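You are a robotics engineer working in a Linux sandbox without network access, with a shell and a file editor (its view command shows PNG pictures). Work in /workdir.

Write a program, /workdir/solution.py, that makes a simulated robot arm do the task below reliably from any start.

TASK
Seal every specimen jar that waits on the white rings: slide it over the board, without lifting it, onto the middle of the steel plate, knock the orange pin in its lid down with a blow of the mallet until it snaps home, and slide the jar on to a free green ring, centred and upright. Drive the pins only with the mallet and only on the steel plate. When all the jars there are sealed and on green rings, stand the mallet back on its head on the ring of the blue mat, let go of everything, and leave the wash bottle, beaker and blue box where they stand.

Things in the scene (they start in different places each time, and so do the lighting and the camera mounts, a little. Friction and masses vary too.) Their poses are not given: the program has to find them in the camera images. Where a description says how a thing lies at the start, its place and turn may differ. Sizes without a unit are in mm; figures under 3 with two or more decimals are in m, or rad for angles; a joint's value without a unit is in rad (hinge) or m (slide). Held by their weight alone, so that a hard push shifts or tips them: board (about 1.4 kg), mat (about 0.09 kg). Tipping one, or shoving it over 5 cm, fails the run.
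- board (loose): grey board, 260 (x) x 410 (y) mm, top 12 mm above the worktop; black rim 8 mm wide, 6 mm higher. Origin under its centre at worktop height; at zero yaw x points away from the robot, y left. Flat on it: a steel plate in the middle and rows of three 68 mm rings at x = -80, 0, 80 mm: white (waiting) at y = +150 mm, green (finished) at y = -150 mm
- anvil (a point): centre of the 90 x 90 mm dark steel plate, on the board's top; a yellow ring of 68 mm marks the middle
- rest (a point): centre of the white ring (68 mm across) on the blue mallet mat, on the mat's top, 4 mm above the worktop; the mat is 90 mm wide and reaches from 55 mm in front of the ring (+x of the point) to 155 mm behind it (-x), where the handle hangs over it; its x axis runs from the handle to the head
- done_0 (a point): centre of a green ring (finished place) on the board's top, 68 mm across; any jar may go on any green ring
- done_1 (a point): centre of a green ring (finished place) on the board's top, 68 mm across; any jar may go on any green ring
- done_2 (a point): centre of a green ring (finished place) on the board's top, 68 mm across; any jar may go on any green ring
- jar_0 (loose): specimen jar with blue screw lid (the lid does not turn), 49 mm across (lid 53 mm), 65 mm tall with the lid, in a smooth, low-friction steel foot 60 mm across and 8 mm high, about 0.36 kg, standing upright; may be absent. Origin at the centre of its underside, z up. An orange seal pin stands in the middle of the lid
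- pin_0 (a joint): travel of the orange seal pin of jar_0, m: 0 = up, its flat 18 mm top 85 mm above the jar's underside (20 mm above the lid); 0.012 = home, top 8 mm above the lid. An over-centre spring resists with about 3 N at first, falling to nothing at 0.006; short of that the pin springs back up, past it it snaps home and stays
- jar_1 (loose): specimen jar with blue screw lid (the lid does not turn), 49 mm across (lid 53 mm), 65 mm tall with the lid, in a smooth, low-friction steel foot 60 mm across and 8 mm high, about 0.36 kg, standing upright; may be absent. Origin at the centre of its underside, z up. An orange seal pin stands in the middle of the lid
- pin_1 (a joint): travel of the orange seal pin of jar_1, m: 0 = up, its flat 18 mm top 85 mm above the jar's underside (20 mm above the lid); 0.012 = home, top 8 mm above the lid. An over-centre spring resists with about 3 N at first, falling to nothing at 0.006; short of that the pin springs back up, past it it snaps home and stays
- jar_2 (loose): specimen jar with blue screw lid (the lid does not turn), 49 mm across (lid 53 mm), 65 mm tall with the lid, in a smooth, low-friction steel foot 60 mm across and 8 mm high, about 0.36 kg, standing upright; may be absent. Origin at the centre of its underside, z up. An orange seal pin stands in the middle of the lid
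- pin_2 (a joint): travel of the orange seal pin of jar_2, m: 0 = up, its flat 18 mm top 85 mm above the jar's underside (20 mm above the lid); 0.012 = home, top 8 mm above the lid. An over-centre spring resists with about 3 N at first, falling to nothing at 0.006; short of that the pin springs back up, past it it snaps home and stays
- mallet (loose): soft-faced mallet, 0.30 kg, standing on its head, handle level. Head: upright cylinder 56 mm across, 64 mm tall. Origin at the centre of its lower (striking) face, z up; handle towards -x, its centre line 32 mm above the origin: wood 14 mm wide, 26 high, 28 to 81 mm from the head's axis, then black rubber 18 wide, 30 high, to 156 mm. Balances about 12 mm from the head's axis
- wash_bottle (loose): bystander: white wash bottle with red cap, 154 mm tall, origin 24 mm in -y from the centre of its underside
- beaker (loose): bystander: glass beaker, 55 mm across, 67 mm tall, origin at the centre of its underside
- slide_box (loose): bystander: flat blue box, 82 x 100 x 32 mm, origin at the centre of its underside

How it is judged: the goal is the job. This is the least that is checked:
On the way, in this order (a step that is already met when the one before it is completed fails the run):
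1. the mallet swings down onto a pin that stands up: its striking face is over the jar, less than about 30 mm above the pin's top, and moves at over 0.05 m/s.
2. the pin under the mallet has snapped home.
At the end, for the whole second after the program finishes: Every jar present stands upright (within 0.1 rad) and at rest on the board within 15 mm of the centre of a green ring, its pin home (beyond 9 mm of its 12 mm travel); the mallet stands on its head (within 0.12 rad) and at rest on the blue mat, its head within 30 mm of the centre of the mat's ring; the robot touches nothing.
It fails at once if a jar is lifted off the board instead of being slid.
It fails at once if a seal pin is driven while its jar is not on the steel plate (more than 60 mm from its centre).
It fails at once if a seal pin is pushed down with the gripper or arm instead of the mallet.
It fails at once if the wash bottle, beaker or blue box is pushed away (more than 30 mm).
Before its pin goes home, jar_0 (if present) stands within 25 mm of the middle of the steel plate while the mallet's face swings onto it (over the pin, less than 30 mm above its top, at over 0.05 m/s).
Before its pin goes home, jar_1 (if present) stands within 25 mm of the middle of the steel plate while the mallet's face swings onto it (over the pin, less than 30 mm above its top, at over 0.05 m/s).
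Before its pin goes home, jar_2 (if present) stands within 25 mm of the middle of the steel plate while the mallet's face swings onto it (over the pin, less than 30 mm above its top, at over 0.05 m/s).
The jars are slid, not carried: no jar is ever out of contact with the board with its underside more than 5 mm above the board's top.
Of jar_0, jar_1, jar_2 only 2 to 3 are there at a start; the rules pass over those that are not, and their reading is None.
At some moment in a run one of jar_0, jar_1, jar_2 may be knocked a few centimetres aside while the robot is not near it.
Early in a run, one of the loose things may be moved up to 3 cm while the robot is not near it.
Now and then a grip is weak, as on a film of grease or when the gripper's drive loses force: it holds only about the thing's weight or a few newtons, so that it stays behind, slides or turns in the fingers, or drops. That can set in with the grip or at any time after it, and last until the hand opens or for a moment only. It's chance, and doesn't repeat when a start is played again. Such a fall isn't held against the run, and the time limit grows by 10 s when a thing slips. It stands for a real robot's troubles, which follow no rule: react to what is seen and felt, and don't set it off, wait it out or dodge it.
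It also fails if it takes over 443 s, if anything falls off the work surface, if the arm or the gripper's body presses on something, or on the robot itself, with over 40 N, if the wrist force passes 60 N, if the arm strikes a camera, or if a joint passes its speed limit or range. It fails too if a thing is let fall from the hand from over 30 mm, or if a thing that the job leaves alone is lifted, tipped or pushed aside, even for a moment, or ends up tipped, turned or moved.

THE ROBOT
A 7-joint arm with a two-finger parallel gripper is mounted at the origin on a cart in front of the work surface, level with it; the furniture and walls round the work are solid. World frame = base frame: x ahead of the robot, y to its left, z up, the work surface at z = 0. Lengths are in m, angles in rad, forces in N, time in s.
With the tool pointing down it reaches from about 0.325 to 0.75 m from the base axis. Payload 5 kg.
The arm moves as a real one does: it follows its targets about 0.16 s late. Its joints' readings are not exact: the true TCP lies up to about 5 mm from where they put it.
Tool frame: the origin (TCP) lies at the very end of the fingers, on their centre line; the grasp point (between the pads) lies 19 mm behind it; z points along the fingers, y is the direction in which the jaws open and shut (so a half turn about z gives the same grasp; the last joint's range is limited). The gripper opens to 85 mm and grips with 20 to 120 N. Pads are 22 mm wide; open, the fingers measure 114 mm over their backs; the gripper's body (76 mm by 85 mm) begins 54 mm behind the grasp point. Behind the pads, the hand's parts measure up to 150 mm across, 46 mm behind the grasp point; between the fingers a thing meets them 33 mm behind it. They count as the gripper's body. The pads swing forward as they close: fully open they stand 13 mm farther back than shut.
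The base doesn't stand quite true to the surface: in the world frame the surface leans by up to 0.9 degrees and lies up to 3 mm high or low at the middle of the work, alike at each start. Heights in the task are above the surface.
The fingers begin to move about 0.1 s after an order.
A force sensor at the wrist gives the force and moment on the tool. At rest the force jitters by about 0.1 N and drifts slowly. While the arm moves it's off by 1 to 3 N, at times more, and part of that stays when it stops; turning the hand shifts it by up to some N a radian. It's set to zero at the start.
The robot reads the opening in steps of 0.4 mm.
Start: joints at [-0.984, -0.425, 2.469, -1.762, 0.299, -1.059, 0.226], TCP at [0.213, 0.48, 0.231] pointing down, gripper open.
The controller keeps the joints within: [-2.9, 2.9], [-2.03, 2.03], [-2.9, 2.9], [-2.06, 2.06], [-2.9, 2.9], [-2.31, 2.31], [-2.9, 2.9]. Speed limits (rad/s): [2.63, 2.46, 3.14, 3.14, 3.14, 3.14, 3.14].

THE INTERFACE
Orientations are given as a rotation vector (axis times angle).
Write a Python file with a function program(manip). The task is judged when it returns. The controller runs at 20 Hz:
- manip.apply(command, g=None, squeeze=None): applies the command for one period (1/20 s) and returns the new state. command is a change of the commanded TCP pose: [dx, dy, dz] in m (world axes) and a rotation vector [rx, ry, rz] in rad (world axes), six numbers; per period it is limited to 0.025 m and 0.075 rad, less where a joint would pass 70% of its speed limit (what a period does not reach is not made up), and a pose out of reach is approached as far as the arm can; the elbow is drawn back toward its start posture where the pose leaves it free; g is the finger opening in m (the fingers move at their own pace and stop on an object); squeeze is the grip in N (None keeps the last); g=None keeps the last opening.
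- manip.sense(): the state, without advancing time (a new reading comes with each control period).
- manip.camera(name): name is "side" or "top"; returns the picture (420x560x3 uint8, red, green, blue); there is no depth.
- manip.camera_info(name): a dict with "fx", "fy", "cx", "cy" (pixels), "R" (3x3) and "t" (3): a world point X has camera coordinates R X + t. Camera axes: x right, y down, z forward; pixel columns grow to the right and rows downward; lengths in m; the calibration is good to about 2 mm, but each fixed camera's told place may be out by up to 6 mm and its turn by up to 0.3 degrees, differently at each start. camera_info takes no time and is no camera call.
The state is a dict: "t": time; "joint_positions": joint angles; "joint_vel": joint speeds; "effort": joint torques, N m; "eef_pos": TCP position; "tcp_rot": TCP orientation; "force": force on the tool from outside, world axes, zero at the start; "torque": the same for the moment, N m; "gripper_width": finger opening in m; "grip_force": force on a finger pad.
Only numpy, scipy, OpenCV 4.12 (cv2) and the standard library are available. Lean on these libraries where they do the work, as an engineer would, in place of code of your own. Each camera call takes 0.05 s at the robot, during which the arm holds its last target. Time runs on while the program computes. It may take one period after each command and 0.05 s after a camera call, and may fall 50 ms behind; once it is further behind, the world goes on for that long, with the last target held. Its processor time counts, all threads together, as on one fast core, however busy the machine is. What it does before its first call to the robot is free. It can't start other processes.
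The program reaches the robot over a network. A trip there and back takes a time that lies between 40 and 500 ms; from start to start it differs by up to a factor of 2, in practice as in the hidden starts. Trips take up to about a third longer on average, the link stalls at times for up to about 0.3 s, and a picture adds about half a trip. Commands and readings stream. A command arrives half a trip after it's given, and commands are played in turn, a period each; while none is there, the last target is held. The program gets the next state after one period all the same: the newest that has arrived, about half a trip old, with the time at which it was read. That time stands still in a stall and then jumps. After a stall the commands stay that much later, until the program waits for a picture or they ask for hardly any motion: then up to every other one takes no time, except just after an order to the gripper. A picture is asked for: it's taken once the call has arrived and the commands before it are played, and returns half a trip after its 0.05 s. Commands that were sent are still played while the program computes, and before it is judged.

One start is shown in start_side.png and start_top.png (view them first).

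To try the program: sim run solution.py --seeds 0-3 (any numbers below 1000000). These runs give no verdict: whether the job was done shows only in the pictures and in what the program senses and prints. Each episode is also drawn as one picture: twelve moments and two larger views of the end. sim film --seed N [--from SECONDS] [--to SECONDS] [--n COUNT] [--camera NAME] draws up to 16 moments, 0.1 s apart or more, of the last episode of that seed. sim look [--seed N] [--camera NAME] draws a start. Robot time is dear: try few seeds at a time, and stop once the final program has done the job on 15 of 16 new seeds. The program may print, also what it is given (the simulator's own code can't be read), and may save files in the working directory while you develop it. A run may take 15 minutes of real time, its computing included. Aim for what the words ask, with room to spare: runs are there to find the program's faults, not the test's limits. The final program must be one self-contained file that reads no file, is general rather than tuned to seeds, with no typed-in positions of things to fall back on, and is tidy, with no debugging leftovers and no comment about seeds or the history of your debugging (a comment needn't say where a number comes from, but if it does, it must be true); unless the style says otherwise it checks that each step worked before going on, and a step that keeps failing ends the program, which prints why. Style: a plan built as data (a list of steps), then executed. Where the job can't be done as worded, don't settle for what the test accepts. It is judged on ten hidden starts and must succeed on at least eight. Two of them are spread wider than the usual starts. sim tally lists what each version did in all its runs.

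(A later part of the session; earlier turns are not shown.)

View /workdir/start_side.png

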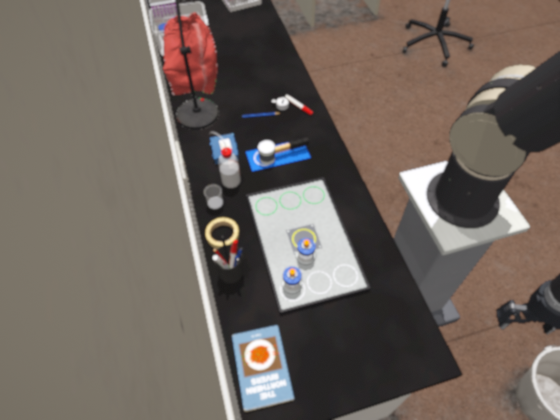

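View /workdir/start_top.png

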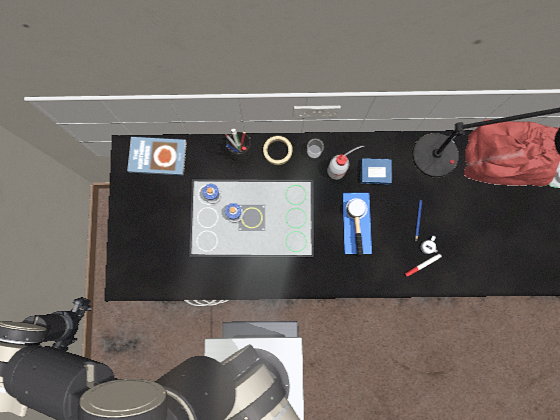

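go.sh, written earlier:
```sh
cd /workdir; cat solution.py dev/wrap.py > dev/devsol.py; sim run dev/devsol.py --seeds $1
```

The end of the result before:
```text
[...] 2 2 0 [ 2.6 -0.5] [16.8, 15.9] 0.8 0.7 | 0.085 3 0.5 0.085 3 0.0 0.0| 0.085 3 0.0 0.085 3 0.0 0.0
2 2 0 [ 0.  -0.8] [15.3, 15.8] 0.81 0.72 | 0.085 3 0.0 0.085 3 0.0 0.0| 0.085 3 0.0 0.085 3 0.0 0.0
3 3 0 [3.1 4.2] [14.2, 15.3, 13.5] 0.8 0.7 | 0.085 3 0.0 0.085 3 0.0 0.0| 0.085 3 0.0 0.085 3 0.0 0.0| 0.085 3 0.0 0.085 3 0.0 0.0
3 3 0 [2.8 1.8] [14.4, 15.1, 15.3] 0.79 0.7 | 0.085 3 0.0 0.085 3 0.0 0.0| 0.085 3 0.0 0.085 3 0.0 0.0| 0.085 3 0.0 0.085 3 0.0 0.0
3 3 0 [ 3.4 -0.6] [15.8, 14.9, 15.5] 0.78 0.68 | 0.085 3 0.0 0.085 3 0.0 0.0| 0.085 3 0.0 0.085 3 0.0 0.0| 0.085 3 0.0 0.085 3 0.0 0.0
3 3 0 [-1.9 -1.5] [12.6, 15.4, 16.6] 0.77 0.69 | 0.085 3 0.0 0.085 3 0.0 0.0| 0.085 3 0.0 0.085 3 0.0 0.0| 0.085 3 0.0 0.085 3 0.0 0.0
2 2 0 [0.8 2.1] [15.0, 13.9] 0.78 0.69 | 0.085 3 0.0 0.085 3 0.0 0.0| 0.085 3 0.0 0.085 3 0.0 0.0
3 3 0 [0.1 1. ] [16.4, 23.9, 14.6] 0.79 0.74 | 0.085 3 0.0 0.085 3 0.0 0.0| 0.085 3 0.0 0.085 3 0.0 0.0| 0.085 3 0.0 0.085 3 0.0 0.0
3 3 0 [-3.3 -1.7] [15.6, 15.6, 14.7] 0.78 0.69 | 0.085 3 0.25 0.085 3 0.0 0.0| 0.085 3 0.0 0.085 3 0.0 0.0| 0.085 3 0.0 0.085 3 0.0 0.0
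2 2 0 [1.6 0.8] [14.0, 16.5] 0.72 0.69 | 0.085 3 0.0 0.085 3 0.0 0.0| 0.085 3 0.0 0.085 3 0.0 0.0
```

```bash
cd /workdir; bash dev/go.sh 1-2
```

```text
seed 1: ran (173.2 s, 2.49 s of it while the program computed)
  peaks (forces smoothed over 0.04 s; joint_speed as a share of its limit): {'wrist_N': 41.96, 'joint_speed': 0.58}
  printed:
    id 16239161
          scene [[-23.0, 47.0], [57.5, 97.1]] ([10.9, 9.7], np.float64(-0.03)) [ 2.2 -3.3]
     12.6 s: slide jar 1 to the plate
          route 0.085 [([-23.0, 47.0], 0.1), ([-23.0, 47.0], 0.1), ([0.0, 0.0], 0.1), ([0.0, 0.0], 1.0)]
          confirm [np.float64(0.8), np.float64(0.7)]
          scene [[-2.4, 8.0], [57.5, 97.1]] ([10.9, 9.8], np.float64(-0.03)) [ 2.2 -3.3]
        failed: the jar stands 8 mm off
     28.6 s: slide jar 1 to the plate
          route 0.085 [([-2.0, 8.0], -0.07), ([-2.0, 8.0], -0.07), ([0.0, 0.0], -0.07)]
          confirm [np.float64(0.8), np.float64(1.1)]
          scene [[2.0, -6.0], [57.5, 97.0]] ([11.0, 9.8], np.float64(-0.03)) [  1.6 -11.6]
     42.3 s: take the mallet
          mallet from side [-1.1 -0.6]
          weight 2.75 32.293092012405396 0.055188
     50.8 s: strike the pin of jar 1
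          carry 1
          confirm [np.float64(0.4)]
          feel [ 0.3 -0.2 -0.2 -0.4 -0.3  3.1  3.   2.9] 0.16 0.47 2.8
          contact 3.2
     66.3 s: stand the mallet on its ring
          carry 1
          ease 0.05558799999999995 0.055566000000000004 23.344756364822388
          feel [-0.2 -0.1 -0.3 -0.1 -0.3 37.8 36.5 40.1] 0.19 0.36 8.3
          set down -0.4 19.44625049829483 [-9.82030119  4.20299233 37.6026703 ]
        jar 2 is found 61 mm from where it was left
          scene [[2.0, -6.1], [8.1, 132.7]] ([-0.2, 0.9], np.float64(-0.01)) [ 2.  -5.8]
     81.6 s: check the pin of jar 1
          pins [np.float64(6.9), np.float64(14.1)]
     81.6 s: slide jar 1 to the far green ring
          route 0.085 [([2.0, -6.0], 0.14), ([2.0, -6.0], 0.14), ([80.0, -150.0], 0.14)]
          confirm [np.float64(0.8)]
          scene [[80.1, -148.1], [8.0, 132.6]] ([-0.3, 0.8], np.float64(-0.01)) [ 2.  -5.8]
     98.2 s: slide jar 2 to the plate
          route 0.085 [([8.0, 133.0], -0.42), ([8.0, 133.0], -0.42), ([0.0, 0.0], -0.42)]
          confirm [np.float64(0.3)]
          scene [[80.0, -148.1], [0.2, -2.8]] ([-0.2, 0.8], np.float64(-0.01)) [ 2.2 -7.3]
    115.0 s: take the mallet
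          mallet from side [-0.9  0. ]
          weight 3.33 32.28759169578552 0.055188
    123.8 s: strike the pin of jar 2
          carry 1
          confirm [np.float64(0.9)]
          feel [-0.3 -0.2 -0.4 -0.1 -0.1  2.8  2.9  2.7] 0.17 0.36 2.8
          contact 3.3
    139.9 s: stand the mallet on its ring
          carry 1
          ease 0.05558799999999995 0.055566000000000004 22.256576120853424
          feel [-0.1 -0.  -0.5 -0.7 -0.  35.4 41.3 33.5] 0.17 0.29 8.3
          set down -0.5 18.815817832946777 [-8.26725996  4.39738501 31.15498407]
          scene [[80.0, -148.1], [0.1, -2.7]] ([0.0, 2.8], np.float64(0.01)) [ 3.5 -4.4]
    155.2 s: check the pin of jar 2
          pins [np.float64(1.5), np.float64(6.7)]
    155.2 s: slide jar 2 to the middle green ring
          route 0.085 [([0.0, -3.0], -0.36), ([0.0, -3.0], -0.36), ([-0.0, -150.0], -0.36)]
          confirm [np.float64(1.0)]
          scene [[80.0, -148.1], [0.7, -148.3]] ([0.0, 2.8], np.float64(0.02)) [ 3.5 -4.4]
    Done at 171.5 s: 2 jars sealed and on green rings
seed 2: ran (130.8 s, 2.2 s of it while the program computed)
  peaks (forces smoothed over 0.04 s; joint_speed as a share of its limit): {'wrist_N': 22.77, 'joint_speed': 0.63}
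  printed:
    id 16458937
          scene [[11.1, 49.1], [58.6, 148.0]] ([5.3, -5.3], np.float64(-0.05)) [2.5 4. ]
     12.2 s: slide jar 1 to the plate
          route 0.085 [([11.0, 49.0], -0.1), ([11.0, 49.0], -0.1), ([0.0, 0.0], -0.1), ([0.0, 0.0], 0.8)]
          confirm [np.float64(3.8), np.float64(2.1)]
          scene [[-4.0, -5.3], [58.6, 148.1]] ([5.3, -5.2], np.float64(-0.05)) [2.5 4. ]
     27.9 s: take the mallet
          mallet from side [1.2 2.1]
          weight 2.93 32.15262830257416 0.054810000000000005
     36.6 s: strike the pin of jar 1
          carry 1
          confirm [np.float64(0.7)]
          feel [-0.3 -0.3 -0.  -0.3  0.   3.   2.9  2.8] 0.16 0.17 2.9
          contact 2.4
     51.2 s: stand the mallet on its ring
          carry 1
          ease 0.055209999999999954 0.055188 16.408189237117767
          feel [ 0.3  0.5  0.4  0.1  0.2 20.9 23.9 23.1] 0.18 0.55 8.8
          set down 0.0 11.256668418645859 [-3.86546426  4.36111739 20.03762342]
        jar 2 is found 30 mm from where it was left
          scene [[-4.1, -5.2], [41.0, 171.7]] ([-0.4, 5.7], np.float64(0.04)) [ 5.8 10. ]
     65.1 s: check the pin of jar 1
          pins [np.float64(7.1), np.float64(13.3)]
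     65.1 s: slide jar 1 to the far green ring
          route 0.085 [([-4.0, -5.0], 0.65), ([-4.0, -5.0], 0.65), ([80.0, -150.0], 0.65)]
          confirm [np.float64(0.8)]
          scene [[25.2, -105.1], [40.9, 171.7]] ([-0.4, 5.7], np.float64(0.04)) [ 5.8 10. ]
        failed: the jar stands 71 mm off
     81.0 s: slide jar 1 to the middle green ring
          route 0.085 [([25.0, -105.0], -0.38), ([25.0, -105.0], -0.38), ([-0.0, -150.0], -0.38)]
          confirm [np.float64(2.5)]
          scene [[5.9, -138.7], [40.9, 171.7]] ([-0.4, 5.7], np.float64(0.04)) [ 5.8 10. ]
        failed: the jar stands 13 mm off
     93.6 s: slide jar 1 to the middle green ring
          route 0.085 [([6.0, -139.0], -0.36), ([6.0, -139.0], -0.36), ([-0.0, -150.0], -0.36)]
          confirm [np.float64(3.0)]
          scene [[5.3, -140.2], [40.9, 171.8]] ([-0.4, 5.7], np.float64(0.04)) [ 5.8 10. ]
        failed: the jar stands 11 mm off
    105.4 s: slide jar 1 to the middle green ring
          route 0.085 [([5.0, -140.0], -0.37), ([5.0, -140.0], -0.37), ([0.0, -150.0], -0.37)]
          confirm [np.float64(2.9)]
          scene [[5.3, -140.1], [41.0, 171.8]] ([-0.4, 5.7], np.float64(0.04)) [ 5.8 10. ]
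        failed: the jar stands 11 mm off
    117.3 s: slide jar 1 to the middle green ring
          route 0.085 [([5.0, -140.0], -0.36), ([5.0, -140.0], -0.36), ([-0.0, -150.0], -0.36)]
          confirm [np.float64(3.1)]
          scene [[5.3, -140.2], [40.8, 171.8]] ([-0.4, 5.7], np.float64(0.04)) [ 5.8 10. ]
        failed: the jar stands 11 mm off
    Stopped at 129.2 s: 'slide jar 1 to the middle green ring' keeps failing: the jar stands 11 mm off
seed 1 drawn, picture: /workdir/pics/film_22_1.png
seed 2 drawn, picture: /workdir/pics/film_22_2.png
2 run
```

```bash
cd /workdir/dev; cat > logs.py <<'E'
import pickle,numpy as np
np.set_printoptions(precision=2,suppress=True,linewidth=200)
def load(i):
    f=open(f'/workdir/dev/data/run_{i}.pkl','rb');L=[]
    try:
        while 1:L.append(pickle.load(f))
    except Exception:pass
    return L[0][1],[x[1:] for x in L if x[0]=='s'],[x[1:] for x in L if x[0]=='im']
def blows(S):
    z=np.array([s[2]['eef_pos'][2] for s in S]);t=np.array([s[2]['t'] for s in S]);c=np.array([s[0][2] for s in S]);F=np.array([s[2]['force'][2] for s in S])
    for i in range(3,len(S)-30):
        if S[i-1][1]==0.0 and c[i]<-.002:
            z0=z[i-2]-.040;zz=z[i:i+30]-z0;tt=t[i:i+30];k=np.argmax(zz<0)
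            print('blow at %.1f depth %.1f speed %.3f Fmax %.1f'%(t[i],-zz.min()*1e3,(zz[k-1]-zz[k])/(tt[k]-tt[k-1]),F[i:i+30].max()-F[i]))
E
python3 - <<'E'
from logs import *
for i in(16239161,16458937):
    _,S,I=load(i);blows(S)
    k=[n for n,s in enumerate(S) if s[1] and .0535<s[1]<.058 and s[1]!=.054]
    for n in range(k[0],k[0]+85,5):print(S[n][1],S[n][2]['gripper_width'],round(S[n][2]['grip_force'],1))
    Q=np.array([s[2]['joint_positions'] for s in S[250:]]);print(Q.min(0),Q.max(0))
E
```

View /workdir/pics/film_22_1.png

```text
blow at 64.0 depth 11.2 speed 0.151 Fmax 3.2
blow at 137.6 depth 11.1 speed 0.175 Fmax 3.8
0.054408 0.055188 32.3
0.054507999999999994 0.055188 32.3
0.05460799999999999 0.055188 32.3
0.054707999999999986 0.055188 32.3
0.05480799999999998 0.055188 32.3
0.05490799999999998 0.055188 32.3
0.055007999999999974 0.055188 32.3
0.05510799999999997 0.055188 32.3
0.055207999999999965 0.055188 32.3
0.05530799999999996 0.055188 32.3
0.05540799999999996 0.055188 30.1
0.05550799999999995 0.055566000000000004 26.7
None 0.055566000000000004 22.5
None 0.055566000000000004 18.5
None 0.055566000000000004 15.1
None 0.055566000000000004 15.1
None 0.055566000000000004 15.1
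[-1.99  0.29  0.37 -2.06 -0.97 -1.52 -0.4 ] [-0.16  1.04  1.31 -1.27 -0.17 -0.62  1.46]
blow at 48.9 depth 11.2 speed 0.145 Fmax 1.4
0.05403 0.054810000000000005 32.2
0.05413 0.054810000000000005 32.2
0.054229999999999993 0.054810000000000005 32.2
0.05432999999999999 0.054810000000000005 32.2
0.054429999999999985 0.054810000000000005 32.2
0.05452999999999998 0.054810000000000005 32.2
0.05462999999999998 0.054810000000000005 32.2
0.05472999999999997 0.054810000000000005 30.6
0.05482999999999997 0.054810000000000005 27.4
0.054929999999999965 0.054810000000000005 24.4
0.05502999999999996 0.054810000000000005 21.5
0.05512999999999996 0.055188 18.6
None 0.055188 15.9
None 0.055188 13.2
None 0.055188 12.2
None 0.055188 12.2
None 0.055188 12.2
[-1.94  0.29  0.21 -2.06 -0.95 -1.34 -0.45] [-0.11  0.93  1.32 -1.63 -0.11 -0.59  1.01]
```

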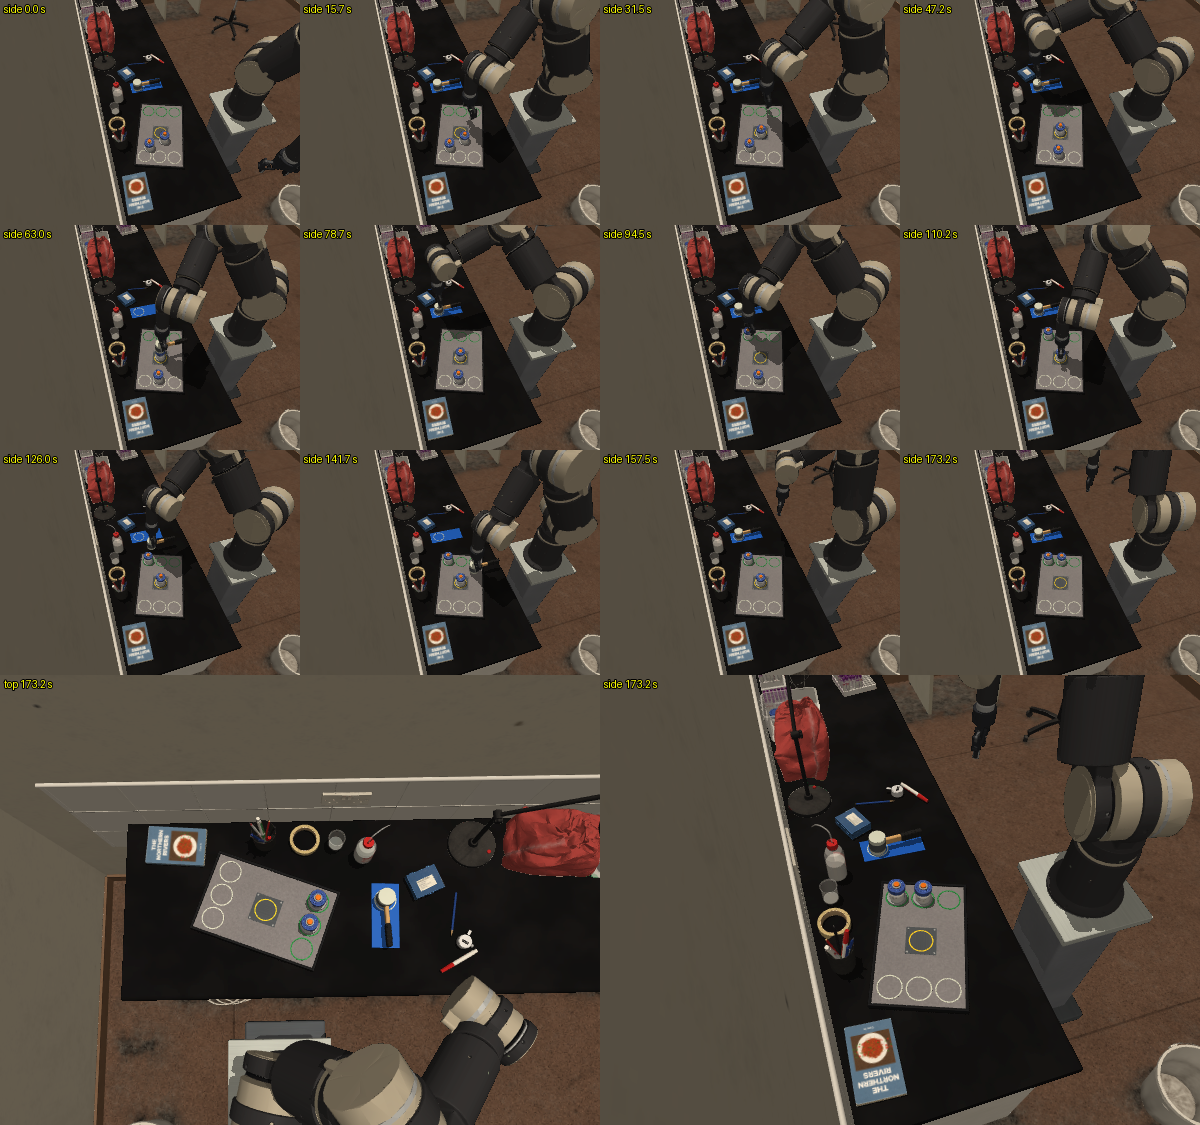

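```bash
cd /workdir/dev; cat >> logs.py <<'E'
def blows(S,v=False):
    z=np.array([s[2]['eef_pos'][2] for s in S]);t=np.array([s[2]['t'] for s in S]);c=np.array([s[0][2] for s in S]);F=np.array([s[2]['force'][2] for s in S])
    for i in range(3,len(S)-30):
        if S[i-1][1]==0.0 and c[i]<-.0005:
            j=i-100+np.argmax([F[n:n+3].min()-np.median(F[n-10:n]) if abs(z[n]-z[n-5])<.003 else 0 for n in range(i-100,i-15)])
            z0=z[j];zz=z[i:i+35]-z0;tt=t[i:i+35];k=np.argmax(zz<0)
            print('  blow at %.1f depth %.1f speed %.3f Fmax %.1f'%(t[i],-zz.min()*1e3,(zz[k-1]-zz[k+1])/(tt[k+1]-tt[k-1]),F[i:i+30].max()-F[i]))
            if v:print(np.round(zz*1e3,1),c[i:i+14]*1e3)
E
python3 - <<'E'
from logs import *
for i in(16239161,16458937):
    _,S,I=load(i);blows(S,1)
E
```

```text
  blow at 64.0 depth 11.2 speed 0.128 Fmax 3.2
[ 39.7  39.5  39.4  39.3  39.4  39.5  39.8  40.   40.   39.6  37.5  34.6  31.2  27.   15.5   5.8  -1.7  -8.  -10.7 -11.2 -10.6  -8.9  -7.8  -6.1  -5.4  -4.8  -3.3  -1.6   2.3   9.5  14.7  20.   27.4
  30.7  32.7] [-2.46 -4.92 -7.38 -7.38 -7.38 -7.38 -7.38 -3.69  0.    0.    0.    0.    0.    0.  ]
  blow at 137.6 depth 11.1 speed 0.159 Fmax 3.8
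[ 39.7  39.6  39.5  39.5  39.6  39.8  39.9  40.1  40.   39.6  38.   33.5  27.1  18.9  12.8  -0.3  -5.7  -9.3 -11.1 -10.4  -9.2  -7.5  -6.1  -5.1  -4.3  -3.3  -1.3   4.1   7.6  15.7  19.8  25.5  30.5
  32.7  33.4] [-2.91 -5.82 -8.73 -8.73 -8.73 -8.73 -4.36  0.    0.    0.    0.    0.    0.    0.  ]
  blow at 48.9 depth 11.0 speed 0.125 Fmax 1.4
[ 39.6  39.3  39.1  39.1  39.1  39.1  39.4  39.4  39.3  37.   32.5  28.7  19.1  15.1   8.2  -3.9  -8.5  -9.5 -11.  -10.   -8.7  -6.9  -5.6  -4.9  -4.4  -2.9  -0.3   3.8   8.1  15.   19.1  26.6  28.9
  33.1  34.3] [-2.46 -4.92 -7.38 -7.38 -7.38 -7.38 -7.38 -3.69  0.    0.    0.    0.    0.    0.  ]
```

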